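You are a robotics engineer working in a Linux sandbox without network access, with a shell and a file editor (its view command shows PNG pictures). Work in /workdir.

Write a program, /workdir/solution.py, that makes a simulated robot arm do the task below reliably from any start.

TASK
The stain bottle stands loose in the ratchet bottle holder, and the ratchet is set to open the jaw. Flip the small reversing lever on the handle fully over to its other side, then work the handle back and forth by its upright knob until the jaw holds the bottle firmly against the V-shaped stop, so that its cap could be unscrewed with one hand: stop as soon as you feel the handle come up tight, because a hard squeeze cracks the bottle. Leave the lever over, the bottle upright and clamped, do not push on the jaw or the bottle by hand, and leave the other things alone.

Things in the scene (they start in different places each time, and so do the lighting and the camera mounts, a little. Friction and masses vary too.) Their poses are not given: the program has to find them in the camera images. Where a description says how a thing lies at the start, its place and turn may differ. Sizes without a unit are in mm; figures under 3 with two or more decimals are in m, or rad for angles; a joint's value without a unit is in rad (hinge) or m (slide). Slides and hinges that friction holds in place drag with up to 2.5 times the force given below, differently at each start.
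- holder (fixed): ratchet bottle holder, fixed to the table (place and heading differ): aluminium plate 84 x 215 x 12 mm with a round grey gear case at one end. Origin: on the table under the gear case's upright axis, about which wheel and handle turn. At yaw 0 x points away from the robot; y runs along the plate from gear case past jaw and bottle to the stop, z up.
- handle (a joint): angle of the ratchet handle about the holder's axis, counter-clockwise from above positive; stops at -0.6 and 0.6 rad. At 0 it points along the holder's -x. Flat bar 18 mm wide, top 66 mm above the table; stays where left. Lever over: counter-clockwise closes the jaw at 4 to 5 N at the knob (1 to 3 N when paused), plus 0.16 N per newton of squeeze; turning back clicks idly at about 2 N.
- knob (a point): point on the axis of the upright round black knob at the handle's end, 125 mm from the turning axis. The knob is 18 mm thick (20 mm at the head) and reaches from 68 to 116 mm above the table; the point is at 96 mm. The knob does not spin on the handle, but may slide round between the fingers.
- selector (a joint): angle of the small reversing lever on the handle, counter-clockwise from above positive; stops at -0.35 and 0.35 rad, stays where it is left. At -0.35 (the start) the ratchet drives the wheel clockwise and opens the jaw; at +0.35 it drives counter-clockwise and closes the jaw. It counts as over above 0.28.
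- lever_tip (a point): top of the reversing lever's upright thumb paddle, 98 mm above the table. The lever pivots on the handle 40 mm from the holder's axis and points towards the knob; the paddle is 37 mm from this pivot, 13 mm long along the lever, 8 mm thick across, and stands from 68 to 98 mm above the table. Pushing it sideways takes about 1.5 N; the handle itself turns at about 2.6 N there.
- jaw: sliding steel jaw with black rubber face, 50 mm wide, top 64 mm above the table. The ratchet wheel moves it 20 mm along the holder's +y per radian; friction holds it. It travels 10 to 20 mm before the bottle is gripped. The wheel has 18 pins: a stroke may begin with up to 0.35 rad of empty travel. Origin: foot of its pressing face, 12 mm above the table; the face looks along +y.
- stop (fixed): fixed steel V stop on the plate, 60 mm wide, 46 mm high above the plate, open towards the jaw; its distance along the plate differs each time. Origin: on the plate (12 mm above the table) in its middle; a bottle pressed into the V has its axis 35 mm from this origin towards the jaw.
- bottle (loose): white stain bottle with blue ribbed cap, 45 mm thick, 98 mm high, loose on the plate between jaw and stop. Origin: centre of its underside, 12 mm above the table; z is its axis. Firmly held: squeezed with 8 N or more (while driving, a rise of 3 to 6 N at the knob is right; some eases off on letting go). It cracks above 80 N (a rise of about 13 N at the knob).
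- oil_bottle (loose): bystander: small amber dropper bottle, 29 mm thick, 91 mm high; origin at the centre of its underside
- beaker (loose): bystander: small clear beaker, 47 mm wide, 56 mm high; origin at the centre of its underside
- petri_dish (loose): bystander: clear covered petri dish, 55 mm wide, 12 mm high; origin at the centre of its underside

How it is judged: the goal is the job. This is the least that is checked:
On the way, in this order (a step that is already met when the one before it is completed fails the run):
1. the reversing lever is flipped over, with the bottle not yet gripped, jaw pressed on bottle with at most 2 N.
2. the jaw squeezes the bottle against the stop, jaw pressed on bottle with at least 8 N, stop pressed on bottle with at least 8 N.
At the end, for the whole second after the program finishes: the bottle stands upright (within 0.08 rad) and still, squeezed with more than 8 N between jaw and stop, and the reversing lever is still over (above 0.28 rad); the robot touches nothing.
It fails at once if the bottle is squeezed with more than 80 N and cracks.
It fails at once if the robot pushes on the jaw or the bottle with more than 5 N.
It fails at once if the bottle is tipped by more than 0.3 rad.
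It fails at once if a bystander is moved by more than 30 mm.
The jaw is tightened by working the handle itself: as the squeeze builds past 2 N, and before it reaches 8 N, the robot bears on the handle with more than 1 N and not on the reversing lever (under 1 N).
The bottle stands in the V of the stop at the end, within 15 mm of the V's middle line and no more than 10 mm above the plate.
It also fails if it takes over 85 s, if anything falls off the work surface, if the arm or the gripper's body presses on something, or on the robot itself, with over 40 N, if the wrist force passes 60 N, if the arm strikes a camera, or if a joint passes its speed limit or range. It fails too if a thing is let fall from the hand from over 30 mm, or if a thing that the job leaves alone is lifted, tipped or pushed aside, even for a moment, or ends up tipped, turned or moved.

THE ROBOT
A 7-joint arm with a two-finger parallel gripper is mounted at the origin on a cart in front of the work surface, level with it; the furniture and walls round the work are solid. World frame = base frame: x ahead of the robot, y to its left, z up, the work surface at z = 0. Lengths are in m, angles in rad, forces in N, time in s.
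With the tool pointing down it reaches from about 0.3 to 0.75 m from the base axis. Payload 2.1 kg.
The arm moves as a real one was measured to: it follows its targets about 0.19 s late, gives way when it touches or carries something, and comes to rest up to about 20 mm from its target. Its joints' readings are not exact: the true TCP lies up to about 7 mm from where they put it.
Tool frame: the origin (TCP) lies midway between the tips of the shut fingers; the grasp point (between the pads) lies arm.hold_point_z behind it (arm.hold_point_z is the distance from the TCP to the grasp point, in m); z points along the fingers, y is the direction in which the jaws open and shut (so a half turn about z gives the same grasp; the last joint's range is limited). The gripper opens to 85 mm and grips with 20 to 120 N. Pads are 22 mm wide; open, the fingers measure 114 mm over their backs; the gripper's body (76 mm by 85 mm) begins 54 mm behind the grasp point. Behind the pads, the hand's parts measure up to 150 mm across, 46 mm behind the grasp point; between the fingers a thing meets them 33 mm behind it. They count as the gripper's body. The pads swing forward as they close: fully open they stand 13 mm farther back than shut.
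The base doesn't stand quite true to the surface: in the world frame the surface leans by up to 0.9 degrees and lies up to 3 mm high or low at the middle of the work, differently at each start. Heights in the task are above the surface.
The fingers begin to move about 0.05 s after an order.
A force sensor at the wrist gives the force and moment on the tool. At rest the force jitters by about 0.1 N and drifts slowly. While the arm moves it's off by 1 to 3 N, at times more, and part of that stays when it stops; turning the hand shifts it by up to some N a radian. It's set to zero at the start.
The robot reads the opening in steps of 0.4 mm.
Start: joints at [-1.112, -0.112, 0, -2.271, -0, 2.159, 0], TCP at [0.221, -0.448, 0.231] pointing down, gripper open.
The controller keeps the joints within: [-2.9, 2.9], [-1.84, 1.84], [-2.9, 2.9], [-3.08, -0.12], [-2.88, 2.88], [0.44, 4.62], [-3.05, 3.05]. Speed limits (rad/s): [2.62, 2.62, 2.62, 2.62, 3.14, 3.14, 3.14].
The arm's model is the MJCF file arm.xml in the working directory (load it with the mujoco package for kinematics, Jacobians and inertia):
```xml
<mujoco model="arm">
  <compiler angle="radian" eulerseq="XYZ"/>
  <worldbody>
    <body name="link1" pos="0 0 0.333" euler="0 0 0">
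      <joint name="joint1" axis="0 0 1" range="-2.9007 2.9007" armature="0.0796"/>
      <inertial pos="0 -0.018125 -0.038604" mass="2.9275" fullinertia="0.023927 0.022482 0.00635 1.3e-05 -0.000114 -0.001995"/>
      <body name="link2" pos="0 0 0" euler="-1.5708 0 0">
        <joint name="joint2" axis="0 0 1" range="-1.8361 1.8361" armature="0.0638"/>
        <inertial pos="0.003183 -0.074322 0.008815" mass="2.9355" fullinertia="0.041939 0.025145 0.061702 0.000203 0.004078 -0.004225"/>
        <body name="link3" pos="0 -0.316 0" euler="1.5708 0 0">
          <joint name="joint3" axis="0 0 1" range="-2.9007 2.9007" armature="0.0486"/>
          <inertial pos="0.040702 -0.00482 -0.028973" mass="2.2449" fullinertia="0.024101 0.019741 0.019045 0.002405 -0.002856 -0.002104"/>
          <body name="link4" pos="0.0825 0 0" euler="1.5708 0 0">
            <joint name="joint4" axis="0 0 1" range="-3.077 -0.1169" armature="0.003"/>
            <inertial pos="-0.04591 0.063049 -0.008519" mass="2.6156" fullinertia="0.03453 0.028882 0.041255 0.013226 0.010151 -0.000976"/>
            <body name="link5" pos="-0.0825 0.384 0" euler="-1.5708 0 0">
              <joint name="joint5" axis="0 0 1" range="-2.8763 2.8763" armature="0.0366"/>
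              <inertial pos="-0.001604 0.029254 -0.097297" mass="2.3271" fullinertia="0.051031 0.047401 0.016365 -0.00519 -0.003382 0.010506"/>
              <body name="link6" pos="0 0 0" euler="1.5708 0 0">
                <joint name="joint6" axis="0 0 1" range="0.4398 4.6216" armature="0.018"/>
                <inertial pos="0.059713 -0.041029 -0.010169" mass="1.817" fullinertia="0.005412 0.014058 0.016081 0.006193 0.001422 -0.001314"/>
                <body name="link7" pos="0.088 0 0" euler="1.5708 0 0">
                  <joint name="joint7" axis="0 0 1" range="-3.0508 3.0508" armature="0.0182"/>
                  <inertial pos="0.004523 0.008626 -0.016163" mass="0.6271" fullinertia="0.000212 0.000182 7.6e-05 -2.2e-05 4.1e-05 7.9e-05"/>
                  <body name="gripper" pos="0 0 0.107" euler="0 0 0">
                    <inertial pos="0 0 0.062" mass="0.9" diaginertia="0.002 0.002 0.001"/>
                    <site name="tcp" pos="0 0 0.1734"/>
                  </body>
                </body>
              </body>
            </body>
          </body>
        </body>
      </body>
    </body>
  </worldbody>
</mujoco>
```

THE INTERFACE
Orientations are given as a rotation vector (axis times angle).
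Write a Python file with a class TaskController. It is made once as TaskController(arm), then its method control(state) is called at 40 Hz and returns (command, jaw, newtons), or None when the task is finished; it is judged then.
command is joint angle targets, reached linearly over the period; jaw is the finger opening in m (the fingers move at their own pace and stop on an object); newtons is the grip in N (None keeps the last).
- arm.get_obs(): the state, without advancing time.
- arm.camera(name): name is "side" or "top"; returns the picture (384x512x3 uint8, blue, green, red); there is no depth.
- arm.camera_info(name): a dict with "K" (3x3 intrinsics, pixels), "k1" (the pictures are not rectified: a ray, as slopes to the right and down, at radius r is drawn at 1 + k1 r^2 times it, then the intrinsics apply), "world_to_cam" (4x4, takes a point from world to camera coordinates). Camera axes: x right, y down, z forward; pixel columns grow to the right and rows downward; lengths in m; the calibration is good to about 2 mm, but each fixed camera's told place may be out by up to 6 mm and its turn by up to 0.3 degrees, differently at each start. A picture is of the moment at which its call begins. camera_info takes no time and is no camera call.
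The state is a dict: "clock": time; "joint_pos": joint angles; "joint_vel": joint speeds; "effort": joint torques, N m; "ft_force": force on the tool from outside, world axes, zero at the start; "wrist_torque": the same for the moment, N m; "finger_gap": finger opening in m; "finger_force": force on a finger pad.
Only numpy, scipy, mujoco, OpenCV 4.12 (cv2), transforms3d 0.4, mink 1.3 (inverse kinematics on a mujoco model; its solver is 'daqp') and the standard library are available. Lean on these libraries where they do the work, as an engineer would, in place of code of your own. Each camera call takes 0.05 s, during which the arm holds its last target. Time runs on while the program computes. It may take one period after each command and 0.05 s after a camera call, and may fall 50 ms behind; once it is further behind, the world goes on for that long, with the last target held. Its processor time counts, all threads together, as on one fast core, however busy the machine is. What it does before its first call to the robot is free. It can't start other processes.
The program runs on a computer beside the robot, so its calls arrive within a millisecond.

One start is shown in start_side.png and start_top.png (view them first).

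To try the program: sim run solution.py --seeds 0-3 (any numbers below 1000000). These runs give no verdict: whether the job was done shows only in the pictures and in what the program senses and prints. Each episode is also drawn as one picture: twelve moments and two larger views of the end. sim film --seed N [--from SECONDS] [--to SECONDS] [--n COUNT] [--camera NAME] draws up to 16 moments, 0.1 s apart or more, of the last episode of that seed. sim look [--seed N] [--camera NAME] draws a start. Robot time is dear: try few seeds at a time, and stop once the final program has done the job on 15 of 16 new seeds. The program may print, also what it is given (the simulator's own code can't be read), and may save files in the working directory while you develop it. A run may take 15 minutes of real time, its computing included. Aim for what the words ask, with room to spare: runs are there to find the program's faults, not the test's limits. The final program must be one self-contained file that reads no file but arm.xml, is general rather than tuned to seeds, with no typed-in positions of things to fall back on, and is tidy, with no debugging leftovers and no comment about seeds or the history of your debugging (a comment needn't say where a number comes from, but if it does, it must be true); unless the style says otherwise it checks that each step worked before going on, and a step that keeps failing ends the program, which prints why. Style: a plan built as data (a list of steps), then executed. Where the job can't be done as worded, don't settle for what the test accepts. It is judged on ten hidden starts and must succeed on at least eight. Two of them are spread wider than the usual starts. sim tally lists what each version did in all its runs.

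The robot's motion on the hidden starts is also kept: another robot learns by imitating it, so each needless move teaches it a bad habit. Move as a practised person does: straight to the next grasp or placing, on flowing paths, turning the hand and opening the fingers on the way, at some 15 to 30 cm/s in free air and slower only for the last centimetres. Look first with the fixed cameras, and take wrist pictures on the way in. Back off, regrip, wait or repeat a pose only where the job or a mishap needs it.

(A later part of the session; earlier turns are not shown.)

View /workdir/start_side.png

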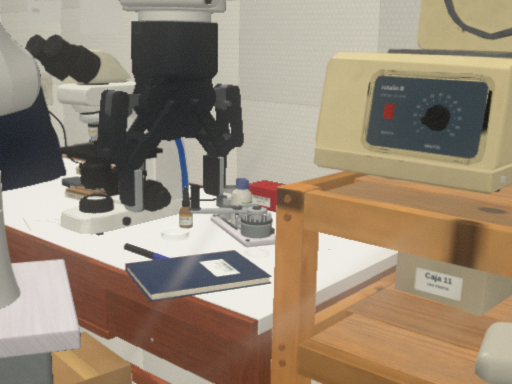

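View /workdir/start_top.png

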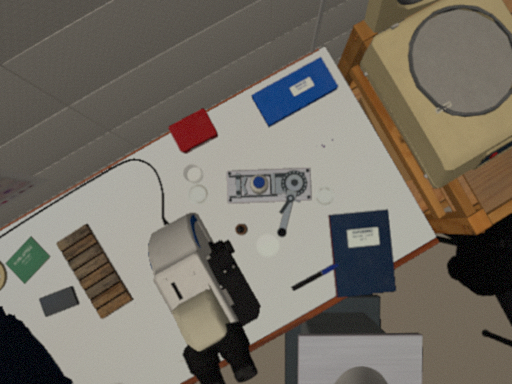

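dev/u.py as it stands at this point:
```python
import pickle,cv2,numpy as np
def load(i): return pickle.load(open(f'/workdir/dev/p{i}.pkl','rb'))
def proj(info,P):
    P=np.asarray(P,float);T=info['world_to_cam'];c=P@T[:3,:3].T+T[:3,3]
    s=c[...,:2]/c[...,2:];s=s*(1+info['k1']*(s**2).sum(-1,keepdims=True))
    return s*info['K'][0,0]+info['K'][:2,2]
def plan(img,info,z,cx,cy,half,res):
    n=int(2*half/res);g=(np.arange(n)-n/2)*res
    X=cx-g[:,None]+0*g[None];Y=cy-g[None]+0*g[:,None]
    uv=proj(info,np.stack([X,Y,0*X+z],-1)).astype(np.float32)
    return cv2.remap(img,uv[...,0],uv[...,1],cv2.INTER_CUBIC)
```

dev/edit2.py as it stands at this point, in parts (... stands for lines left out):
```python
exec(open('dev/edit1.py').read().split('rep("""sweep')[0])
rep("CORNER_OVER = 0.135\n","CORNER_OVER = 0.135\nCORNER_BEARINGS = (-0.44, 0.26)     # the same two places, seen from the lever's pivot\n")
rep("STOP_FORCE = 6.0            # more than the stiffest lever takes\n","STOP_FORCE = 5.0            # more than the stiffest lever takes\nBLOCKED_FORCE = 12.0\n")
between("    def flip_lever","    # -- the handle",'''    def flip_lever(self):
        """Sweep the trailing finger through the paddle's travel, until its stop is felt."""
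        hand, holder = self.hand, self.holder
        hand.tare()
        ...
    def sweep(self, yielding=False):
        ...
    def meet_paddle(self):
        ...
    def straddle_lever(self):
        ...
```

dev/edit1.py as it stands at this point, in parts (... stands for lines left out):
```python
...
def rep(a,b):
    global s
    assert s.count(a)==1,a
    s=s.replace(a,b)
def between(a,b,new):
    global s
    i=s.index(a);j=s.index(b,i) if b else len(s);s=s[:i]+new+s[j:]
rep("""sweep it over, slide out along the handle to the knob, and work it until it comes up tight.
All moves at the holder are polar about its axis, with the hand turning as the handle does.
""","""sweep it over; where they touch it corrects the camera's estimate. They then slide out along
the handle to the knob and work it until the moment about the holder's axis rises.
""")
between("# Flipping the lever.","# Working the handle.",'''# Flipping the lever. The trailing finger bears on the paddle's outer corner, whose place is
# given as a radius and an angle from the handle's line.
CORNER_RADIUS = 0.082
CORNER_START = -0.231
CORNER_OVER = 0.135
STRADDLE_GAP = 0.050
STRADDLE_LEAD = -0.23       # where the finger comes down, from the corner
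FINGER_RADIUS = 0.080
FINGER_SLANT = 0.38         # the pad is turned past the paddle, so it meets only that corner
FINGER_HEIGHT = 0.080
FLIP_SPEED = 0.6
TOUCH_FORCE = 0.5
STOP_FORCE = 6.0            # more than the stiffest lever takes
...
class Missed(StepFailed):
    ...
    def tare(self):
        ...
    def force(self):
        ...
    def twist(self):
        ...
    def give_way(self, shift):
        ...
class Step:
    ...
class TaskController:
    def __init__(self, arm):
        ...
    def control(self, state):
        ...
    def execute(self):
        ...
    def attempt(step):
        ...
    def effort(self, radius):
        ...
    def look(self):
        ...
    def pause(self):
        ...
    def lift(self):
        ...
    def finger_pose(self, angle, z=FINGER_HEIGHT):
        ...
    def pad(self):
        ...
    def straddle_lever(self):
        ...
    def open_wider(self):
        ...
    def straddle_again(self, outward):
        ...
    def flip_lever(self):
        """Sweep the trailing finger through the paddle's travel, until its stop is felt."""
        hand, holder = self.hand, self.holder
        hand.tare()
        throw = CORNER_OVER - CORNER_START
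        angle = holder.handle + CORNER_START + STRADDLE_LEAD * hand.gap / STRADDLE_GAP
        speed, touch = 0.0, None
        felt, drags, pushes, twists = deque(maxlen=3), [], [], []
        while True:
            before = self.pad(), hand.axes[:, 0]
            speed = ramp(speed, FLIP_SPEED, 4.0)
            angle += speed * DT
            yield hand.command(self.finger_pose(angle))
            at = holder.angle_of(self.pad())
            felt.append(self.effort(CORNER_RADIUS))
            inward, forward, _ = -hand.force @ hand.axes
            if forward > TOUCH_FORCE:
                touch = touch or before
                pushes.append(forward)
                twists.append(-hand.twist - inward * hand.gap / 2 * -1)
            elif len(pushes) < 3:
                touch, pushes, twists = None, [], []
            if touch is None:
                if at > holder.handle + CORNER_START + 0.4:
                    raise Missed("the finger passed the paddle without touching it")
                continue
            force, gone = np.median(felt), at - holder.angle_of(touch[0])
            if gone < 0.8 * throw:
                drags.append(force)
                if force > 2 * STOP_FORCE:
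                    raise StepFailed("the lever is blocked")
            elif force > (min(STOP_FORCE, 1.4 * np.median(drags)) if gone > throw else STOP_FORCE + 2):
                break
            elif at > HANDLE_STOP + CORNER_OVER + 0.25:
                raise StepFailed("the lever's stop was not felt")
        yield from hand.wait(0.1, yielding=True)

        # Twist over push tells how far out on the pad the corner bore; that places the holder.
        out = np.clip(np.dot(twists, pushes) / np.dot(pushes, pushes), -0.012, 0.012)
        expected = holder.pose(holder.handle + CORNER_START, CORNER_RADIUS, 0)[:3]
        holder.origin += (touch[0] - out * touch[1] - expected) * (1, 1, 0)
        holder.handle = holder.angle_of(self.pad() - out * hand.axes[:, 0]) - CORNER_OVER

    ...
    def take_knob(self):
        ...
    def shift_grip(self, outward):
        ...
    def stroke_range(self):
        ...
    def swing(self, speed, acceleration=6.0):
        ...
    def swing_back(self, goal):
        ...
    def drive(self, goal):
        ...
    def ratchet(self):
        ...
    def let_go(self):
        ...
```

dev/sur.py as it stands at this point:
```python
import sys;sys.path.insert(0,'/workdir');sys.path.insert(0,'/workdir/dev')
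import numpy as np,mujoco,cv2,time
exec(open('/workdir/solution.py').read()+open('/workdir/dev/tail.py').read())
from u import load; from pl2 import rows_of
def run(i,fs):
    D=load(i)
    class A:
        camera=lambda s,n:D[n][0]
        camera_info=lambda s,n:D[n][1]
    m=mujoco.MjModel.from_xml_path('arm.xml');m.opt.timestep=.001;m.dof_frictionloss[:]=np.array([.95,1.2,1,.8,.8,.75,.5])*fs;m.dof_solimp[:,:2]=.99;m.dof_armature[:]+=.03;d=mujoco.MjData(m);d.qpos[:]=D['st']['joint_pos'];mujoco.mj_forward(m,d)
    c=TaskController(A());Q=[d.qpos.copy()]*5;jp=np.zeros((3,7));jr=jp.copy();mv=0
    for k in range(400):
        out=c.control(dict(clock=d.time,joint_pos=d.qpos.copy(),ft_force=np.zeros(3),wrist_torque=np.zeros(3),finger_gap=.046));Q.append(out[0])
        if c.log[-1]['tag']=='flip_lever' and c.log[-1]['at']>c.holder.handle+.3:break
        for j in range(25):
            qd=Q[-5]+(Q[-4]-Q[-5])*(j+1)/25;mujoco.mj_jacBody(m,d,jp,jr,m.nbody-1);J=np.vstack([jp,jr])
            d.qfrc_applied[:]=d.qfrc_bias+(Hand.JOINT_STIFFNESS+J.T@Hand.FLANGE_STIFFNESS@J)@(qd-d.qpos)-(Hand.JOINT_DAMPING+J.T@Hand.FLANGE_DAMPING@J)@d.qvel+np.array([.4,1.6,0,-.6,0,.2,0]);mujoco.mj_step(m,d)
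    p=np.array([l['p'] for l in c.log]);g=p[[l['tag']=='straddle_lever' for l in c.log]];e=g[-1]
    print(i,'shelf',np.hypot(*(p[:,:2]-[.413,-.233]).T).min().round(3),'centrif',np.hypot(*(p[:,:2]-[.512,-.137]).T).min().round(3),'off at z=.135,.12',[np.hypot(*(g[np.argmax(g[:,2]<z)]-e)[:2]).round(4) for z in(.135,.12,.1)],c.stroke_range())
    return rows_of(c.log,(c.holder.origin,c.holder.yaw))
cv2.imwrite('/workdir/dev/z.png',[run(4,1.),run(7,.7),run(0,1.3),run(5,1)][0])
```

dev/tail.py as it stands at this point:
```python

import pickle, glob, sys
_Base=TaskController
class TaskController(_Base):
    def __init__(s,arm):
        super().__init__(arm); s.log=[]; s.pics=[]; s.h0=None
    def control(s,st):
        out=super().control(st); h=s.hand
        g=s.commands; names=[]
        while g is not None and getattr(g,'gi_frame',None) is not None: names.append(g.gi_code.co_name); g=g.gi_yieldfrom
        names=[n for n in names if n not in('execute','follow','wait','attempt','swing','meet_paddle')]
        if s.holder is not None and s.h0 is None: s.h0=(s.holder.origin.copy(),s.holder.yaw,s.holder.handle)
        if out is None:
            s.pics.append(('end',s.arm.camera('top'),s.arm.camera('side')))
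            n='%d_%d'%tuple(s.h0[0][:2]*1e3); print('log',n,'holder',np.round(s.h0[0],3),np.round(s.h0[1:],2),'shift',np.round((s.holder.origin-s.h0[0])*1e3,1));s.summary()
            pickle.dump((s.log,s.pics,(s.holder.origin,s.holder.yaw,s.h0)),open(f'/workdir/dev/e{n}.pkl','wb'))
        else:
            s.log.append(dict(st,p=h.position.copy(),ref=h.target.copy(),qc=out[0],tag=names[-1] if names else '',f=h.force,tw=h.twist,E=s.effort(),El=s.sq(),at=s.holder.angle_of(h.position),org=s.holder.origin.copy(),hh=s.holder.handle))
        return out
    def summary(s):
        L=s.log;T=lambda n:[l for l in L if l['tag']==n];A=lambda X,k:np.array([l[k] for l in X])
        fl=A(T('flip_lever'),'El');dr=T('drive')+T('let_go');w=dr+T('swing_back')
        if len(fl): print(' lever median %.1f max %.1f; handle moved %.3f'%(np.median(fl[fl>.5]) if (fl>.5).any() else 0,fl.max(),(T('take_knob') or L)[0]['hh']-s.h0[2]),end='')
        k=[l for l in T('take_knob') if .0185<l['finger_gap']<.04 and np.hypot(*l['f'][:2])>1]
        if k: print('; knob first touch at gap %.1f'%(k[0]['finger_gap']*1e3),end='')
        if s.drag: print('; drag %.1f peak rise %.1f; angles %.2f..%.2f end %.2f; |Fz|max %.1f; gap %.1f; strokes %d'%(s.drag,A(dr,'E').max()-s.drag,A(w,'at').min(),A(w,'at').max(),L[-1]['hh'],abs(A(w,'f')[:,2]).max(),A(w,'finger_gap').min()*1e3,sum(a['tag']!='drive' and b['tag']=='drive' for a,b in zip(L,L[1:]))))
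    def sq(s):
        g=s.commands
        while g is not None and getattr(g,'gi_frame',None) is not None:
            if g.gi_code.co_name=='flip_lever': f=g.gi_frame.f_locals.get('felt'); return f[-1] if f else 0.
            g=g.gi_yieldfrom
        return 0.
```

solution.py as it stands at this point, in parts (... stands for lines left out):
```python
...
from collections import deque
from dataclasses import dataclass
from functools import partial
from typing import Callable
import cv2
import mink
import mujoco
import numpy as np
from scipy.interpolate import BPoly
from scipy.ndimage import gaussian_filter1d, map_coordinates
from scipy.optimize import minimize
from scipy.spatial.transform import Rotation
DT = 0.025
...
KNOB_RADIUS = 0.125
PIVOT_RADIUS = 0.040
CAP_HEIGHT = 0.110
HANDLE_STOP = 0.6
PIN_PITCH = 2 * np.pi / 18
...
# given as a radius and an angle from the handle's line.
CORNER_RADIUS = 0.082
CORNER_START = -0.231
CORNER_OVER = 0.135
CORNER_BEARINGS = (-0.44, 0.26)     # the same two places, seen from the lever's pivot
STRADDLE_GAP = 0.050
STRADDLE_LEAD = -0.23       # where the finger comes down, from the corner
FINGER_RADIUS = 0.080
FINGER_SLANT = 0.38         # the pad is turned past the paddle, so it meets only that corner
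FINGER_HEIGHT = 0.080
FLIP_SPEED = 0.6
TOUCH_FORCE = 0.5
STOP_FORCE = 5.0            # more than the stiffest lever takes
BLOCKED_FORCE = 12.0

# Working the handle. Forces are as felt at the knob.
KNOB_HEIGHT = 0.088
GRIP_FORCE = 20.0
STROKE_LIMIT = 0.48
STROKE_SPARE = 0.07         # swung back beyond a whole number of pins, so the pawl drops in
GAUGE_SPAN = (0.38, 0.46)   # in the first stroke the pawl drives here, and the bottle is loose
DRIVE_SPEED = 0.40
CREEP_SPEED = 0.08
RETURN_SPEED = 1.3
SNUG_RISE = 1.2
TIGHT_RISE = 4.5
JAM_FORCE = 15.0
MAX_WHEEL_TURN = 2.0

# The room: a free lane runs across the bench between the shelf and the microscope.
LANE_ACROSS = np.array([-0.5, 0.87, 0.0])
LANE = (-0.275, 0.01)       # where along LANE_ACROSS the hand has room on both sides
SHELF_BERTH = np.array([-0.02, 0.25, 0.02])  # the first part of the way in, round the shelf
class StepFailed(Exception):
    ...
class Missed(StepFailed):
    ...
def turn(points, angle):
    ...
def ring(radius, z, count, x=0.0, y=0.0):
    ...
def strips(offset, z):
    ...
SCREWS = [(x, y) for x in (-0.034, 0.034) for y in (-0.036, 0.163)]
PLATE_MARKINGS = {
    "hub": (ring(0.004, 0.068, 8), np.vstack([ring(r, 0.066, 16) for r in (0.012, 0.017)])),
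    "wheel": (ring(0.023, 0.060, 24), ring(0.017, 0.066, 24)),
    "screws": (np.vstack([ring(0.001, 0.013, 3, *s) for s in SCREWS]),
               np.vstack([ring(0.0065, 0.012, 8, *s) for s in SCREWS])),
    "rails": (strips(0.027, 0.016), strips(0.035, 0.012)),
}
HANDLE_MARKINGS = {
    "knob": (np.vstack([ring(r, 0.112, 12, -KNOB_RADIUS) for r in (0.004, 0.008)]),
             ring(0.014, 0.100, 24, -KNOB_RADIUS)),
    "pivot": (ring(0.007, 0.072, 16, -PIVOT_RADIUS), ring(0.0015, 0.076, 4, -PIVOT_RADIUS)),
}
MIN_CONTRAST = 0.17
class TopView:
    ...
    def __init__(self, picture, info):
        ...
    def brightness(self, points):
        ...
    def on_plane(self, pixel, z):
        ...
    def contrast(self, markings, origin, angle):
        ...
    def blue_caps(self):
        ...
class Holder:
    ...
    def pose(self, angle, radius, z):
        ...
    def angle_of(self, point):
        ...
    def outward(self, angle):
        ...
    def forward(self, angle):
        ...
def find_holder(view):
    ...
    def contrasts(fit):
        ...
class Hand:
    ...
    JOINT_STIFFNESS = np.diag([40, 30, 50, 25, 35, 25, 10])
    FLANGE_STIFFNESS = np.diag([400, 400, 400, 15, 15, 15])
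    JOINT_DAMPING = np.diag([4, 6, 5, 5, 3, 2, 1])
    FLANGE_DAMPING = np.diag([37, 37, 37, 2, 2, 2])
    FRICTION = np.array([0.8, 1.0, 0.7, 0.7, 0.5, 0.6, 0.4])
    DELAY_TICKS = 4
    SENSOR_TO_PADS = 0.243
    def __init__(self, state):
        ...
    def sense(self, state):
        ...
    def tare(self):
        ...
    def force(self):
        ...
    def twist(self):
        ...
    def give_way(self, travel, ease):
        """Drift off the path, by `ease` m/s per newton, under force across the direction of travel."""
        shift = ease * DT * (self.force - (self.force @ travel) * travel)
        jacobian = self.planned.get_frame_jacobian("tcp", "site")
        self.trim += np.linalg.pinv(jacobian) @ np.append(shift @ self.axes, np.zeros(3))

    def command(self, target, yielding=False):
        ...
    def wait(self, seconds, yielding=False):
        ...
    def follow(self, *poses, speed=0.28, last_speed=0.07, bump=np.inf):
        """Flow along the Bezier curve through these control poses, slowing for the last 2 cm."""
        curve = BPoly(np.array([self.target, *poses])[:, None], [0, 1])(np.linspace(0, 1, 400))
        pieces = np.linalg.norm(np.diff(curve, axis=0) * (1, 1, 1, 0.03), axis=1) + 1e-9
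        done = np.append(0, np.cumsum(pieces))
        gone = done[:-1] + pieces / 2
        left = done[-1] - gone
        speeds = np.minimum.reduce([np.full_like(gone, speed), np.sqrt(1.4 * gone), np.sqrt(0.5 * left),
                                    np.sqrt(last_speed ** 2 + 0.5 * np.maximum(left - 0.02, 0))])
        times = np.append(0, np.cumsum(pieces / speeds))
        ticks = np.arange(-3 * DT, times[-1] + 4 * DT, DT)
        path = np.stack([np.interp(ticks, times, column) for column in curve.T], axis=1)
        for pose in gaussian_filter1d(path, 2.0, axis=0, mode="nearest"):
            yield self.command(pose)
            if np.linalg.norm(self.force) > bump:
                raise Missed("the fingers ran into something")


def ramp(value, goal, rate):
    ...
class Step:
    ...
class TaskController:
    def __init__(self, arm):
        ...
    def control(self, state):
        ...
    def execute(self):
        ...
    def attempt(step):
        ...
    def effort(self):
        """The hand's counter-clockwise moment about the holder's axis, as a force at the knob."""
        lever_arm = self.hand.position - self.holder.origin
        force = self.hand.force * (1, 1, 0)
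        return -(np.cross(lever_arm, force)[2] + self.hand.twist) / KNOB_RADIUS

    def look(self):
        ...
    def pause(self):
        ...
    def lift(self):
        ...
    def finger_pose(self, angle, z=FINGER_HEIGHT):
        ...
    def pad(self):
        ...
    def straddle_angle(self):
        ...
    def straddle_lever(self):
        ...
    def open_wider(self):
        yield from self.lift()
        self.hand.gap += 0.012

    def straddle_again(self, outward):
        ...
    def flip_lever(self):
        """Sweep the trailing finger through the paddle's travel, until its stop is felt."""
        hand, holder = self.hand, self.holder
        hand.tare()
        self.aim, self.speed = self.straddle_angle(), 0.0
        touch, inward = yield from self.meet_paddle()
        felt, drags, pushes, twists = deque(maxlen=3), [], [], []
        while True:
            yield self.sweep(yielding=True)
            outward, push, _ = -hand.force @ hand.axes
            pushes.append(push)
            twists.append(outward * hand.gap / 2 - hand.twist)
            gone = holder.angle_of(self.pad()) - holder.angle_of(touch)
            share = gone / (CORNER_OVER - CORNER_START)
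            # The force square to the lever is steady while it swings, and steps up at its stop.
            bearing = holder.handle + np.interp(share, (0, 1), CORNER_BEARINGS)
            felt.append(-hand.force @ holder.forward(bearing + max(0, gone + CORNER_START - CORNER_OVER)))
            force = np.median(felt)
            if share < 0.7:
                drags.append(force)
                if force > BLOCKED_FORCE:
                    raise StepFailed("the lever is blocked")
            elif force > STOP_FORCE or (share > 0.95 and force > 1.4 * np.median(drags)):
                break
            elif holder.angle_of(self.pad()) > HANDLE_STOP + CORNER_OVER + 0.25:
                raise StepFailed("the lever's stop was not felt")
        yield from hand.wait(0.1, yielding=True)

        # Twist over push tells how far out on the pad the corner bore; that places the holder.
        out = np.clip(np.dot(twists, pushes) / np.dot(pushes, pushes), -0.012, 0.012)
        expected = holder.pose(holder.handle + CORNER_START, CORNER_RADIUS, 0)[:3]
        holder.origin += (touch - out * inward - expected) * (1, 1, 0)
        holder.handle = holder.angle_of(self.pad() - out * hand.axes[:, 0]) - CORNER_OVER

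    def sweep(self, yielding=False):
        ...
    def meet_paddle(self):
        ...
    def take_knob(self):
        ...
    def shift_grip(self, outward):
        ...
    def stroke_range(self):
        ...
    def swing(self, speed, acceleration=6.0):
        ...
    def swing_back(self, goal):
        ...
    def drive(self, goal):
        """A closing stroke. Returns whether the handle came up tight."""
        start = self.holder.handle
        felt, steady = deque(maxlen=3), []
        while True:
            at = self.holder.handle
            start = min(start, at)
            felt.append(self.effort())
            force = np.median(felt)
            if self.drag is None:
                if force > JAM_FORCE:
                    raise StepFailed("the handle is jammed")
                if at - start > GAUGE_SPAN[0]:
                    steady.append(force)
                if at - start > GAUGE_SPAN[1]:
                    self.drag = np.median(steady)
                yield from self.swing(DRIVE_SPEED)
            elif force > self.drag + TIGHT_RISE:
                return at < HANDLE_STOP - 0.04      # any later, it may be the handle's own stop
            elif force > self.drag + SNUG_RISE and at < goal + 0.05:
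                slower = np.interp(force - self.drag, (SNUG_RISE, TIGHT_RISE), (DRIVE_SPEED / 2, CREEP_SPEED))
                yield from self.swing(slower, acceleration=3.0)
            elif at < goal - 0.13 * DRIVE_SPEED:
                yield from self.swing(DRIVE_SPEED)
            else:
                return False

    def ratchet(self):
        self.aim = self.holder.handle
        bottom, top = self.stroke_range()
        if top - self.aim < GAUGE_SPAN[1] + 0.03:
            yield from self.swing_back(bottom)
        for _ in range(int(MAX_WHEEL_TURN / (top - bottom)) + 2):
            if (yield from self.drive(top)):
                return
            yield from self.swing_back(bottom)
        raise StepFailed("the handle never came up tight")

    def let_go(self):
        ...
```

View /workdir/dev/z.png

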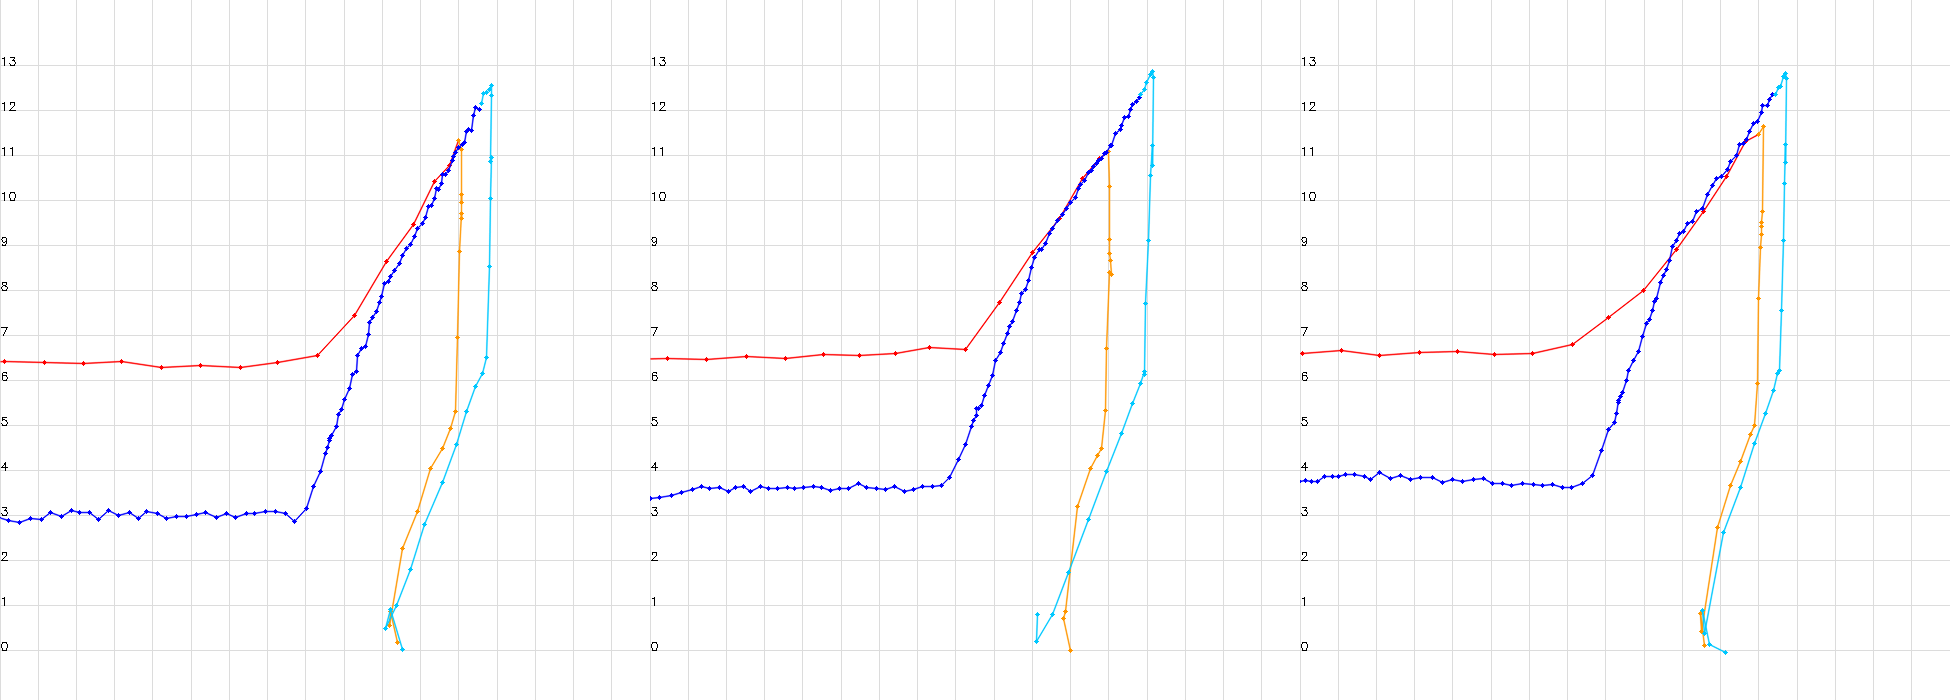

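```bash
cd /workdir; cat > dev/edit3.py <<'E'
exec(open('dev/edit1.py').read().split('rep("""sweep')[0])
rep("FINGER_RADIUS = 0.080","FINGER_RADIUS = 0.078")
rep("STOP_FORCE = 5.0            # more than the stiffest lever takes\nBLOCKED_FORCE = 12.0\n","STOP_FORCE = 5.0            # more than the stiffest lever takes\nBLOCKED_FORCE = 10.0\n")
rep('''            elif force > STOP_FORCE or (share > 0.95 and force > 1.4 * np.median(drags)):
''','''            elif force > (min(STOP_FORCE, 1.4 * np.median(drags)) if share > 0.95 else BLOCKED_FORCE):
''')
rep('''        self.hand.gap += 0.012
''','''        self.hand.gap += 0.012
        self.holder.origin += (0, 0, 0.002)
''')
open('solution.py','w').write(s)
E
python dev/edit3.py
python - <<'E'
s=open('/workdir/dev/tail.py').read()
s=s.replace("'shift',np.round((s.holder.origin-s.h0[0])*1e3,1))","'shift out/fwd',np.round(-turn(s.holder.origin-s.h0[0],-s.h0[1]-s.h0[2])[:2]*1e3,1))")
s=s.replace("""print('; knob first touch at gap %.1f'%(k[0]['finger_gap']*1e3),end='')""","""print('; knob first touch at gap %.1f E %.1f'%(k[0]['finger_gap']*1e3,k[0]['E']),end='')""")
open('/workdir/dev/tail.py','w').write(s)
E
inj(){ cat solution.py dev/tail.py > dev/logged.py; cat >> dev/logged.py <<E

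_B2=TaskController
class TaskController(_B2):
    def look(s):
        yield from super().look()
        h=s.holder; h.origin=h.origin+$2*h.outward(h.handle)+$3*h.forward(h.handle)
    def flip_lever(s):
        yield from super().flip_lever()
        h=s.holder; h.origin=h.origin+$4*h.outward(h.handle)
E
sim run dev/logged.py --seeds $1; }
inj 3 0.017 0 0; inj 3 0 0.019 -0.016; inj 3 -0.017 0 0
```

```text
seed 3: ran (18.65 s, 0.23 s of it while the program computed)
  peaks (forces smoothed over 0.04 s; joint_speed as a share of its limit): {'wrist_N': 7.49, 'joint_speed': 0.54}
  printed:
    trying again to flip the lever: the finger passed the paddle without touching it
    done: the lever is over and the handle came up tight
    log 570_89 holder [0.571 0.09  0.   ] [-0.13  0.08] shift out/fwd [-1.6 -2.5]
     lever median 0.0 max 0.0; handle moved 0.046; knob first touch at gap 24.1 E 3.2; drag 6.9 peak rise 4.8; angles -0.30..0.48 end 0.09; |Fz|max 5.6; gap 17.7; strokes 2
seed 3 drawn, picture: /workdir/pics/film_21_3.png
1 run
seed 3: ran (20.22 s, 0.23 s of it while the program computed)
  peaks (forces smoothed over 0.04 s; joint_speed as a share of its limit): {'wrist_N': 15.54, 'joint_speed': 0.53}
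  printed:
    trying again to straddle the lever: the fingers ran into something
    trying again to straddle the lever: the fingers ran into something
    trying again to take the knob: the fingers did not close on the knob
    done: the lever is over and the handle came up tight
    log 570_89 holder [0.571 0.09  0.   ] [-0.13  0.08] shift out/fwd [-12.8  -1.7]
     lever median 0.0 max 0.0; handle moved 0.011; drag 7.3 peak rise 5.6; angles -0.30..0.48 end 0.08; |Fz|max 5.6; gap 16.5; strokes 2
seed 3 drawn, picture: /workdir/pics/film_22_3.png
1 run
seed 3: ran (15.1 s, 0.23 s of it while the program computed)
  peaks (forces smoothed over 0.04 s; joint_speed as a share of its limit): {'wrist_N': 8.33, 'joint_speed': 0.54}
  printed:
    done: the lever is over and the handle came up tight
    log 570_89 holder [0.571 0.09  0.   ] [-0.13  0.08] shift out/fwd [-11.6   1.3]
     lever median 0.0 max 0.0; handle moved -0.010; knob first touch at gap 27.1 E -3.9; drag 6.9 peak rise 6.0; angles -0.29..0.48 end 0.06; |Fz|max 8.4; gap 17.7; strokes 2
seed 3 drawn, picture: /workdir/pics/film_23_3.png
1 run
```

```bash
cd /workdir; cat > dev/edit4.py <<'E'
exec(open('dev/edit1.py').read().split('rep("""sweep')[0])
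rep("TIGHT_RISE = 4.5","TIGHT_RISE = 4.0")
rep('''            else:
                return False
''','''            elif self.speed > -0.6:                 # keep feeling while the stroke turns round
                yield from self.swing(-RETURN_SPEED)
            else:
                return False
''')
rep('''            if (yield from self.drive(top)):
                return
''','''            if (yield from self.drive(top)):
                print(f"tight: {self.effort():.1f} N at the knob, up from {self.drag:.1f} N")
                return
''')
rep('''        speeds = np.minimum.reduce([np.full_like(gone, speed), np.sqrt(1.4 * gone), np.sqrt(0.5 * left),
                                    np.sqrt(last_speed ** 2 + 0.5 * np.maximum(left - 0.02, 0))])
''','''        squares = np.minimum(0.5 * left, last_speed ** 2 + 0.5 * np.maximum(left - 0.02, 0))
        speeds = np.minimum(speed, np.sqrt(np.minimum(1.4 * gone, squares)))
''')
rep('''            bearing = holder.handle + np.interp(share, (0, 1), CORNER_BEARINGS)
            felt.append(-hand.force @ holder.forward(bearing + max(0, gone + CORNER_START - CORNER_OVER)))
''','''            bearing = np.interp(share, (0, 1), CORNER_BEARINGS) + max(0, gone - throw)
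            felt.append(-hand.force @ holder.forward(holder.handle + bearing))
''')
rep("share = gone / (CORNER_OVER - CORNER_START)","share = gone / throw")
rep("        felt, drags, pushes, twists = deque(maxlen=3), [], [], []\n","        throw = CORNER_OVER - CORNER_START\n        felt, drags, pushes, twists = deque(maxlen=3), [], [], []\n")
rep('''            elif force > (min(STOP_FORCE, 1.4 * np.median(drags)) if share > 0.95 else BLOCKED_FORCE):
                break
''','''            elif share > 0.95 and force > min(STOP_FORCE, 1.4 * np.median(drags)):
                break
            elif force > BLOCKED_FORCE:
                break
''')
rep('''                slower = np.interp(force - self.drag, (SNUG_RISE, TIGHT_RISE), (DRIVE_SPEED / 2, CREEP_SPEED))
''','''                slower = np.interp(force - self.drag, (SNUG_RISE, TIGHT_RISE), SNUG_SPEEDS)
''')
rep("CREEP_SPEED = 0.08\n","SNUG_SPEEDS = (0.20, 0.08)  # as the force rises from snug to tight\n")
rep('"""Drift off the path, by `ease` m/s per newton, under force across the direction of travel."""','"""Drift with any force across the direction of travel, at `ease` m/s per newton."""')
rep('''"""The hand's counter-clockwise moment about the holder's axis, as a force at the knob."""''','''"""The hand's closing moment about the holder's axis, as a force at the knob."""''')
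open('solution.py','w').write(s)
E
python dev/edit4.py; awk 'length>100{print FILENAME":"NR}' solution.py
mkdir -p dev/looks; cd dev/looks; for i in $(seq 500 539); do sim look --seed $i --camera top >/dev/null; done; ls pics | wc -l; cd /workdir; python - <<'E'
import sys,glob,cv2,numpy as np;sys.path[:0]=['dev','.']
from u import load;import solution as S
inf=load(3)['top'][1]
for f in sorted(glob.glob('dev/looks/pics/*.png')):
    im=cv2.imread(f);v=S.TopView(im,inf);h=S.find_holder(v)
    print(im.shape,h.origin[:2].round(3),round(h.yaw,2),round(h.handle,2),v.contrast(S.PLATE_MARKINGS,h.origin,h.yaw).round(2),v.contrast(S.HANDLE_MARKINGS,h.origin,h.yaw+h.handle).round(2),len(v.blue_caps()))
E
```

```bash
cd /workdir; cat solution.py dev/tail.py > dev/logged.py; echo "LANE=(-0.15,0.01)" >> dev/logged.py; sim run dev/logged.py --seeds 5; sed -n '20,75p;185,520p' solution.py
```

```text
40
(384, 512, 3) [0.61  0.043] 0.26 -0.18 0.41 0.56 1
(384, 512, 3) [0.529 0.164] 0.16 0.07 0.49 0.72 1
(384, 512, 3) [0.531 0.119] 0.14 -0.28 0.36 0.52 1
(384, 512, 3) [0.534 0.049] -0.42 -0.28 0.47 0.74 1
(384, 512, 3) [0.581 0.021] -0.25 -0.28 0.46 0.77 1
(384, 512, 3) [0.561 0.168] 0.06 0.08 0.38 0.59 1
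(384, 512, 3) [0.531 0.061] -0.33 -0.28 0.37 0.5 1
(384, 512, 3) [0.568 0.009] 0.13 -0.33 0.44 0.54 1
(384, 512, 3) [0.519 0.155] 0.26 0.07 0.47 0.78 1
(384, 512, 3) [0.591 0.106] -0.25 -0.17 0.44 0.74 1
(384, 512, 3) [0.563 0.097] -0.16 0.04 0.35 0.39 1
(384, 512, 3) [0.576 0.121] 0.39 0.04 0.43 0.74 1
(384, 512, 3) [0.475 0.167] 0.04 -0.32 0.32 0.45 1
(384, 512, 3) [ 0.571 -0.009] -0.31 -0.28 0.39 0.49 1
(384, 512, 3) [0.511 0.206] -0.11 0.2 0.38 0.49 1
(384, 512, 3) [0.571 0.156] -0.08 -0.26 0.41 0.7 1
(384, 512, 3) [0.564 0.106] -0.2 -0.3 0.35 0.49 1
(384, 512, 3) [0.564 0.123] -0.04 -0.21 0.49 0.75 1
(384, 512, 3) [0.561 0.178] 0.37 -0.23 0.46 0.74 1
(384, 512, 3) [0.568 0.177] 0.22 0.04 0.34 0.45 1
(384, 512, 3) [0.538 0.112] 0.2 0.17 0.42 0.49 1
(384, 512, 3) [0.547 0.154] -0.07 -0.24 0.45 0.82 1
(384, 512, 3) [0.6  0.09] -0.25 -0.25 0.37 0.55 1
(384, 512, 3) [0.541 0.154] -0.08 -0.22 0.47 0.8 1
(384, 512, 3) [0.536 0.105] -0.16 0.11 0.37 0.54 1
(384, 512, 3) [0.61  0.091] -0.03 -0.26 0.52 0.81 1
(384, 512, 3) [0.539 0.148] -0.17 -0.21 0.36 0.51 1
(384, 512, 3) [0.52  0.029] -0.4 -0.33 0.37 0.51 1
(384, 512, 3) [0.539 0.172] 0.32 0.09 0.51 0.81 1
(384, 512, 3) [0.576 0.205] 0.24 -0.16 0.32 0.56 1
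(384, 512, 3) [0.567 0.16 ] 0.26 -0.29 0.52 0.72 1
(384, 512, 3) [0.52  0.144] -0.09 -0.25 0.37 0.56 1
(384, 512, 3) [0.594 0.117] 0.44 0.06 0.49 0.84 1
(384, 512, 3) [0.548 0.218] -0.2 0.06 0.37 0.55 1
(384, 512, 3) [0.512 0.157] -0.05 0.1 0.41 0.61 1
(384, 512, 3) [0.602 0.081] -0.26 -0.27 0.39 0.71 1
(384, 512, 3) [0.527 0.025] 0.2 0.0 0.46 0.55 1
(384, 512, 3) [0.59  0.224] 0.6 0.05 0.43 0.68 1
(384, 512, 3) [0.527 0.218] 0.51 -0.18 0.49 0.82 1
(384, 512, 3) [0.615 0.179] 0.3 0.05 0.42 0.77 1
```

```text
seed 5: ran (19.1 s, 0.25 s of it while the program computed)
  peaks (forces smoothed over 0.04 s; joint_speed as a share of its limit): {'wrist_N': 8.56, 'joint_speed': 0.57}
  printed:
    tight: 12.6 N at the knob, up from 7.9 N
    done: the lever is over and the handle came up tight
    log 626_55 holder [0.627 0.056 0.   ] [0.12 0.1 ] shift out/fwd [-1.5  8. ]
     lever median 3.3 max 6.6; handle moved 0.062; knob first touch at gap 24.1 E 4.1; drag 7.9 peak rise 4.7; angles -0.41..0.16 end -0.11; |Fz|max 8.2; gap 17.7; strokes 4
seed 5 drawn, picture: /workdir/pics/film_24_5.png
1 run

DT = 0.025

# The holder (m, rad).
KNOB_RADIUS = 0.125
PIVOT_RADIUS = 0.040
CAP_HEIGHT = 0.110
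HANDLE_STOP = 0.6
PIN_PITCH = 2 * np.pi / 18

# Flipping the lever. The trailing finger bears on the paddle's outer corner, whose place is
# given as a radius and an angle from the handle's line.
CORNER_RADIUS = 0.082
CORNER_START = -0.231
CORNER_OVER = 0.135
CORNER_BEARINGS = (-0.44, 0.26)     # the same two places, seen from the lever's pivot
STRADDLE_GAP = 0.050
STRADDLE_LEAD = -0.23       # where the finger comes down, from the corner
FINGER_RADIUS = 0.078
FINGER_SLANT = 0.38         # the pad is turned past the paddle, so it meets only that corner
FINGER_HEIGHT = 0.080
FLIP_SPEED = 0.6
TOUCH_FORCE = 0.5
STOP_FORCE = 5.0            # more than the stiffest lever takes
BLOCKED_FORCE = 10.0

# Working the handle. Forces are as felt at the knob.
KNOB_HEIGHT = 0.088
GRIP_FORCE = 20.0
STROKE_LIMIT = 0.48
STROKE_SPARE = 0.07         # swung back beyond a whole number of pins, so the pawl drops in
GAUGE_SPAN = (0.38, 0.46)   # in the first stroke the pawl drives here, and the bottle is loose
DRIVE_SPEED = 0.40
SNUG_SPEEDS = (0.20, 0.08)  # as the force rises from snug to tight
RETURN_SPEED = 1.3
SNUG_RISE = 1.2
TIGHT_RISE = 4.0
JAM_FORCE = 15.0
MAX_WHEEL_TURN = 2.0

# The room: a free lane runs across the bench between the shelf and the microscope.
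LANE_ACROSS = np.array([-0.5, 0.87, 0.0])
LANE = (-0.275, 0.01)       # where along LANE_ACROSS the hand has room on both sides
SHELF_BERTH = np.array([-0.02, 0.25, 0.02])  # the first part of the way in, round the shelf


class StepFailed(Exception):
    """A step did not have the effect it should."""


class Missed(StepFailed):
    """A failure that has left things as they were, so the step may be tried again."""


def turn(points, angle):
    """Points (..., 3) turned about z."""
    def contrasts(fit):
        at = (fit[0], fit[1], 0)
        return np.array([view.contrast(PLATE_MARKINGS, at, fit[2]),
                         view.contrast(HANDLE_MARKINGS, at, fit[3])])

    start = np.array([origin[0], origin[1], yaw, heading])
    simplex = np.vstack([start, start + np.diag([0.001, 0.001, 0.01, 0.01])])
    fit = minimize(lambda fit: -contrasts(fit) @ (2, 1), start, method="Nelder-Mead",
                   options={"initial_simplex": simplex, "xatol": 3e-4, "fatol": 1e-3}).x
    if contrasts(fit).min() < MIN_CONTRAST:
        raise Missed("nothing round the blue cap looks like the holder")
    return Holder(np.array([fit[0], fit[1], 0]), fit[2], fit[3] - fit[2])


# ---------------------------------------------------------------------------------- moving

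class Hand:
    """Keeps the downward-pointing hand on its path, and reads the wrist sensor."""

    # The arm's springs, dampers and friction, fitted to its logged torques.
    JOINT_STIFFNESS = np.diag([40, 30, 50, 25, 35, 25, 10])
    FLANGE_STIFFNESS = np.diag([400, 400, 400, 15, 15, 15])
    JOINT_DAMPING = np.diag([4, 6, 5, 5, 3, 2, 1])
    FLANGE_DAMPING = np.diag([37, 37, 37, 2, 2, 2])
    FRICTION = np.array([0.8, 1.0, 0.7, 0.7, 0.5, 0.6, 0.4])
    DELAY_TICKS = 4
    SENSOR_TO_PADS = 0.243

    def __init__(self, state):
        model = mujoco.MjModel.from_xml_path("arm.xml")
        self.measured = mink.Configuration(model)
        self.planned = mink.Configuration(model, state["joint_pos"])
        self.reach = mink.FrameTask("tcp", "site", position_cost=1.0, orientation_cost=0.5)
        self.posture = mink.PostureTask(model, cost=[0, 0, 0.1, 0, 0, 0, 0])
        self.posture.set_target(state["joint_pos"])
        self.range = model.jnt_range.T + [[0.02], [-0.02]]
        self.recent = deque([self.planned.q] * self.DELAY_TICKS, maxlen=self.DELAY_TICKS)
        self.speed = np.zeros(7)
        self.trim = np.zeros(7)
        self.loads = deque(maxlen=6)
        self.zero = np.zeros(6)
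        self.gap = state["finger_gap"]
        self.sense(state)
        self.target = np.append(self.position, np.arctan2(self.axes[1, 0], self.axes[0, 0]))

    def sense(self, state):
        self.state = state
        self.measured.update(state["joint_pos"])
        tcp = self.measured.get_transform_frame_to_world("tcp", "site")
        self.axes = tcp.rotation().as_matrix()
        self.position = tcp.translation()
        self.loads.append(np.append(state["ft_force"], state["wrist_torque"]))

    def tare(self):
        self.zero = np.mean(self.loads, axis=0)

    @property
    def force(self):
        """Force on the fingers. Its level part comes from the moment, which is far steadier."""
        force, moment = np.split(self.loads[-1] - self.zero, 2)
        down = self.axes[:, 2]
        return np.cross(moment, down) / self.SENSOR_TO_PADS + (force @ down) * down

    @property
    def twist(self):
        """Counter-clockwise moment on the fingers about the hand's own axis."""
        return -(self.loads[-1] - self.zero)[3:] @ self.axes[:, 2]

    def give_way(self, travel, ease):
        """Drift with any force across the direction of travel, at `ease` m/s per newton."""
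        shift = ease * DT * (self.force - (self.force @ travel) * travel)
        jacobian = self.planned.get_frame_jacobian("tcp", "site")
        self.trim += np.linalg.pinv(jacobian) @ np.append(shift @ self.axes, np.zeros(3))

    def command(self, target, yielding=False):
        """One tick's command towards a pose. A yielding hand does not fight errors of place."""
        self.target = target
        down = Rotation.from_euler("xz", [np.pi, target[3]]).as_matrix()
        self.reach.set_target(
            mink.SE3.from_rotation_and_translation(mink.SO3.from_matrix(down), target[:3]))
        for _ in range(2):
            step = mink.solve_ik(self.planned, [self.reach, self.posture], 1.0, "daqp", 1e-6)
            self.planned.integrate_inplace(step, 1.0)
        joints = self.planned.q
        change = 0.8 * ((joints - self.recent[-1]) / DT - self.speed)
        self.speed += change
        error = np.zeros(7) if yielding else self.recent[0] - self.state["joint_pos"]
        self.trim = np.clip(self.trim + 1.8 * DT * error, -0.08, 0.08)
        self.recent.append(joints)

        jacobian = self.planned.get_frame_jacobian("gripper", "body")
        stiffness = self.JOINT_STIFFNESS + jacobian.T @ self.FLANGE_STIFFNESS @ jacobian
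        damping = self.JOINT_DAMPING + jacobian.T @ self.FLANGE_DAMPING @ jacobian
        torque = (self.planned.get_inertia_matrix() @ change * (0.8 / DT) + damping @ self.speed
                  + self.FRICTION * np.tanh(self.speed / 0.015))
        order = joints + np.linalg.solve(stiffness, torque) + self.trim + 0.3 * error
        return np.clip(order, *self.range), self.gap, GRIP_FORCE

    def wait(self, seconds, yielding=False):
        for _ in range(round(seconds / DT)):
            yield self.command(self.target, yielding)

    def follow(self, *poses, speed=0.28, last_speed=0.07, bump=np.inf):
        """Flow along the Bezier curve through these control poses, slowing for the last 2 cm."""
        curve = BPoly(np.array([self.target, *poses])[:, None], [0, 1])(np.linspace(0, 1, 400))
        pieces = np.linalg.norm(np.diff(curve, axis=0) * (1, 1, 1, 0.03), axis=1) + 1e-9
        done = np.append(0, np.cumsum(pieces))
        gone = done[:-1] + pieces / 2
        left = done[-1] - gone
        squares = np.minimum(0.5 * left, last_speed ** 2 + 0.5 * np.maximum(left - 0.02, 0))
        speeds = np.minimum(speed, np.sqrt(np.minimum(1.4 * gone, squares)))
        times = np.append(0, np.cumsum(pieces / speeds))
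        ticks = np.arange(-3 * DT, times[-1] + 4 * DT, DT)
        path = np.stack([np.interp(ticks, times, column) for column in curve.T], axis=1)
        for pose in gaussian_filter1d(path, 2.0, axis=0, mode="nearest"):
            yield self.command(pose)
            if np.linalg.norm(self.force) > bump:
                raise Missed("the fingers ran into something")


def ramp(value, goal, rate):
    """The value one tick later, on its way to the goal at this rate."""
    return value + np.clip(goal - value, -rate * DT, rate * DT)


# ---------------------------------------------------------------------------------- the job

@dataclass
class Step:
    name: str
    run: Callable
    remedies: tuple = ()        # what to do before each further try, if the step misses


class TaskController:
    def __init__(self, arm):
        self.arm = arm
        self.hand = None
        self.holder = None
        self.aim = 0.0          # the angle about the holder's axis that the hand is sent to
        self.speed = 0.0        # and its rate
        self.drag = None        # force at the knob that drives the jaw while the bottle is loose
        self.plan = [
            Step("find the holder", self.look, (self.pause, self.pause)),
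            Step("straddle the lever", self.straddle_lever, (self.open_wider, self.open_wider)),
            Step("flip the lever", self.flip_lever,
                 (partial(self.straddle_again, -0.012), partial(self.straddle_again, 0.024))),
            Step("take the knob", self.take_knob,
                 (partial(self.shift_grip, 0.010), partial(self.shift_grip, -0.020))),
            Step("ratchet until tight", self.ratchet),
            Step("let go", self.let_go),
        ]
        self.commands = self.execute()

    def control(self, state):
        if self.hand is None:
            self.hand = Hand(state)
        self.hand.sense(state)
        return next(self.commands, None)

    def execute(self):
        for step in self.plan:
            try:
                yield from self.attempt(step)
            except StepFailed as reason:
                print(f"giving up: could not {step.name}: {reason}")
                return
        print("done: the lever is over and the handle came up tight")

    @staticmethod
    def attempt(step):
        for remedy in step.remedies:
            try:
                return (yield from step.run())
            except Missed as reason:
                print(f"trying again to {step.name}: {reason}")
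                yield from remedy()
        yield from step.run()

    def effort(self):
        """The hand's closing moment about the holder's axis, as a force at the knob."""
        lever_arm = self.hand.position - self.holder.origin
        force = self.hand.force * (1, 1, 0)
        return -(np.cross(lever_arm, force)[2] + self.hand.twist) / KNOB_RADIUS

    def look(self):
        self.holder = find_holder(TopView(self.arm.camera("top"), self.arm.camera_info("top")))
        self.hand.gap = STRADDLE_GAP
        yield self.hand.command(self.hand.target)

    def pause(self):
        yield from self.hand.wait(0.2)

    def lift(self):
        yield from self.hand.follow(self.hand.target + (0, 0, 0.06, 0), last_speed=0.2)

    # -- the lever

    def finger_pose(self, angle, z=FINGER_HEIGHT):
        """Hand pose that puts the trailing finger's pad at this angle about the holder's axis."""
        holder = self.holder
        slant = FINGER_SLANT + max(holder.handle, angle - CORNER_OVER)
        pad = holder.pose(angle, FINGER_RADIUS, z)[:3]
        return np.append(pad + self.hand.gap / 2 * holder.forward(slant), holder.yaw + slant)

    def pad(self):
        """The middle of the trailing finger's pad."""
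        return self.hand.position - self.hand.gap / 2 * self.hand.axes[:, 1]

    def straddle_angle(self):
        return self.holder.handle + CORNER_START + STRADDLE_LEAD * self.hand.gap / STRADDLE_GAP

    def straddle_lever(self):
        hand, angle = self.hand, self.straddle_angle()
        high, above, goal = (self.finger_pose(angle, z) for z in (0.24, 0.17, FINGER_HEIGHT))
        way = [above, above, goal]
        if np.linalg.norm(goal[:2] - hand.position[:2]) > 0.1:
            berth = np.append(hand.position + SHELF_BERTH, (hand.target[3] + goal[3]) / 2)
            way = [berth, (berth + 2 * high) / 3, high] + way
        yield from hand.follow(*way, bump=7.0)
        yield from hand.wait(0.05)
        if np.linalg.norm(hand.position - goal[:3]) > 0.010 or np.linalg.norm(hand.force) > 5.0:
            raise Missed("the fingers did not get down beside the paddle")

    def open_wider(self):
        yield from self.lift()
        self.hand.gap += 0.012
        self.holder.origin += (0, 0, 0.002)

    def straddle_again(self, outward):
        yield from self.lift()
        self.holder.origin += outward * self.holder.outward(self.holder.handle) - (0, 0, 0.003)
        yield from self.straddle_lever()

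    def flip_lever(self):
        """Sweep the trailing finger through the paddle's travel, until its stop is felt."""
        hand, holder = self.hand, self.holder
        hand.tare()
        self.aim, self.speed = self.straddle_angle(), 0.0
        touch, inward = yield from self.meet_paddle()
        throw = CORNER_OVER - CORNER_START
        felt, drags, pushes, twists = deque(maxlen=3), [], [], []
        while True:
            yield self.sweep(yielding=True)
            outward, push, _ = -hand.force @ hand.axes
            pushes.append(push)
            twists.append(outward * hand.gap / 2 - hand.twist)
            gone = holder.angle_of(self.pad()) - holder.angle_of(touch)
            share = gone / throw
            # The force square to the lever is steady while it swings, and steps up at its stop.
            bearing = np.interp(share, (0, 1), CORNER_BEARINGS) + max(0, gone - throw)
            felt.append(-hand.force @ holder.forward(holder.handle + bearing))
            force = np.median(felt)
            if share < 0.7:
                drags.append(force)
                if force > BLOCKED_FORCE:
                    raise StepFailed("the lever is blocked")
            elif share > 0.95 and force > min(STOP_FORCE, 1.4 * np.median(drags)):
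                break
            elif force > BLOCKED_FORCE:
                break
            elif holder.angle_of(self.pad()) > HANDLE_STOP + CORNER_OVER + 0.25:
                raise StepFailed("the lever's stop was not felt")
        yield from hand.wait(0.1, yielding=True)

        # Twist over push tells how far out on the pad the corner bore; that places the holder.
        out = np.clip(np.dot(twists, pushes) / np.dot(pushes, pushes), -0.012, 0.012)
        expected = holder.pose(holder.handle + CORNER_START, CORNER_RADIUS, 0)[:3]
        holder.origin += (touch - out * inward - expected) * (1, 1, 0)
        holder.handle = holder.angle_of(self.pad() - out * hand.axes[:, 0]) - CORNER_OVER

    def sweep(self, yielding=False):
        """One tick of the trailing finger's way round the holder's axis."""
        self.speed = ramp(self.speed, FLIP_SPEED, 4.0)
        self.aim += self.speed * DT
        if yielding:
            self.hand.give_way(self.holder.forward(self.aim), 0.004)
        return self.hand.command(self.finger_pose(self.aim), yielding)

    def meet_paddle(self):
        """Sweep until the paddle is felt. Returns the pad's place and direction at first touch."""
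        hand, holder = self.hand, self.holder
        pressed = 0
        while pressed < 3:
            if not pressed:
                last_free = self.pad(), hand.axes[:, 0]
            yield self.sweep()
            pressed = pressed + 1 if -hand.force @ hand.axes[:, 1] > TOUCH_FORCE else 0
            if holder.angle_of(self.pad()) > holder.handle + CORNER_START + 0.4:
                raise Missed("the finger passed the paddle without touching it")
        return last_free

    # -- the handle

    def take_knob(self):
        hand, holder = self.hand, self.holder
        goal = holder.pose(holder.handle, KNOB_RADIUS, KNOB_HEIGHT)
        way = [goal]
        if np.linalg.norm(goal[:3] - hand.position) > 0.03:
            way = [holder.pose(holder.handle, FINGER_RADIUS + 0.005, KNOB_HEIGHT - 0.004), goal]
        yield from hand.follow(*way, speed=0.16, last_speed=0.12, bump=15.0)
        while hand.gap > 0.005:
            hand.gap = ramp(hand.gap, 0.0, 0.12)
            yield hand.command(goal, yielding=hand.state["finger_gap"] < 0.028)
        hand.gap = 0.0
        yield from hand.wait(0.1, yielding=True)
        if not 0.0165 < hand.state["finger_gap"] < 0.023:
            raise Missed("the fingers did not close on the knob")

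    def shift_grip(self, outward):
        self.hand.gap = STRADDLE_GAP
        yield from self.hand.wait(0.3)
        self.holder.origin += outward * self.holder.outward(self.holder.handle)

    def stroke_range(self):
        """Ends of the longest whole-pin stroke that keeps the hand in the free lane."""
        angles = np.linspace(-STROKE_LIMIT, STROKE_LIMIT, 97)
        across = np.array([self.holder.pose(a, KNOB_RADIUS, 0)[:3] for a in angles]) @ LANE_ACROSS
        outside = np.maximum(0, np.maximum(LANE[0] - across, across - LANE[1]))
        choices = []
        for pins in (2, 1):
            length = max(pins * PIN_PITCH + STROKE_SPARE, GAUGE_SPAN[1] + 0.04)
            for top in angles[angles >= length - STROKE_LIMIT]:
                worst = outside[(angles <= top) & (angles >= top - length)].max()
                choices.append((round(worst, 2), -pins, -top, top - length, top))
        return min(choices)[-2:]

    def swing(self, speed, acceleration=6.0):
        """One tick of turning the gripped knob, giving way along the handle and in height."""
        hand, holder = self.hand, self.holder
        if hand.state["finger_gap"] < 0.012:
            raise StepFailed("the knob slipped out of the fingers")
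        self.speed = ramp(self.speed, speed, acceleration)
        self.aim += self.speed * DT
        hand.give_way(holder.forward(holder.handle), 0.002)
        yield hand.command(holder.pose(self.aim, KNOB_RADIUS, KNOB_HEIGHT), yielding=True)
```

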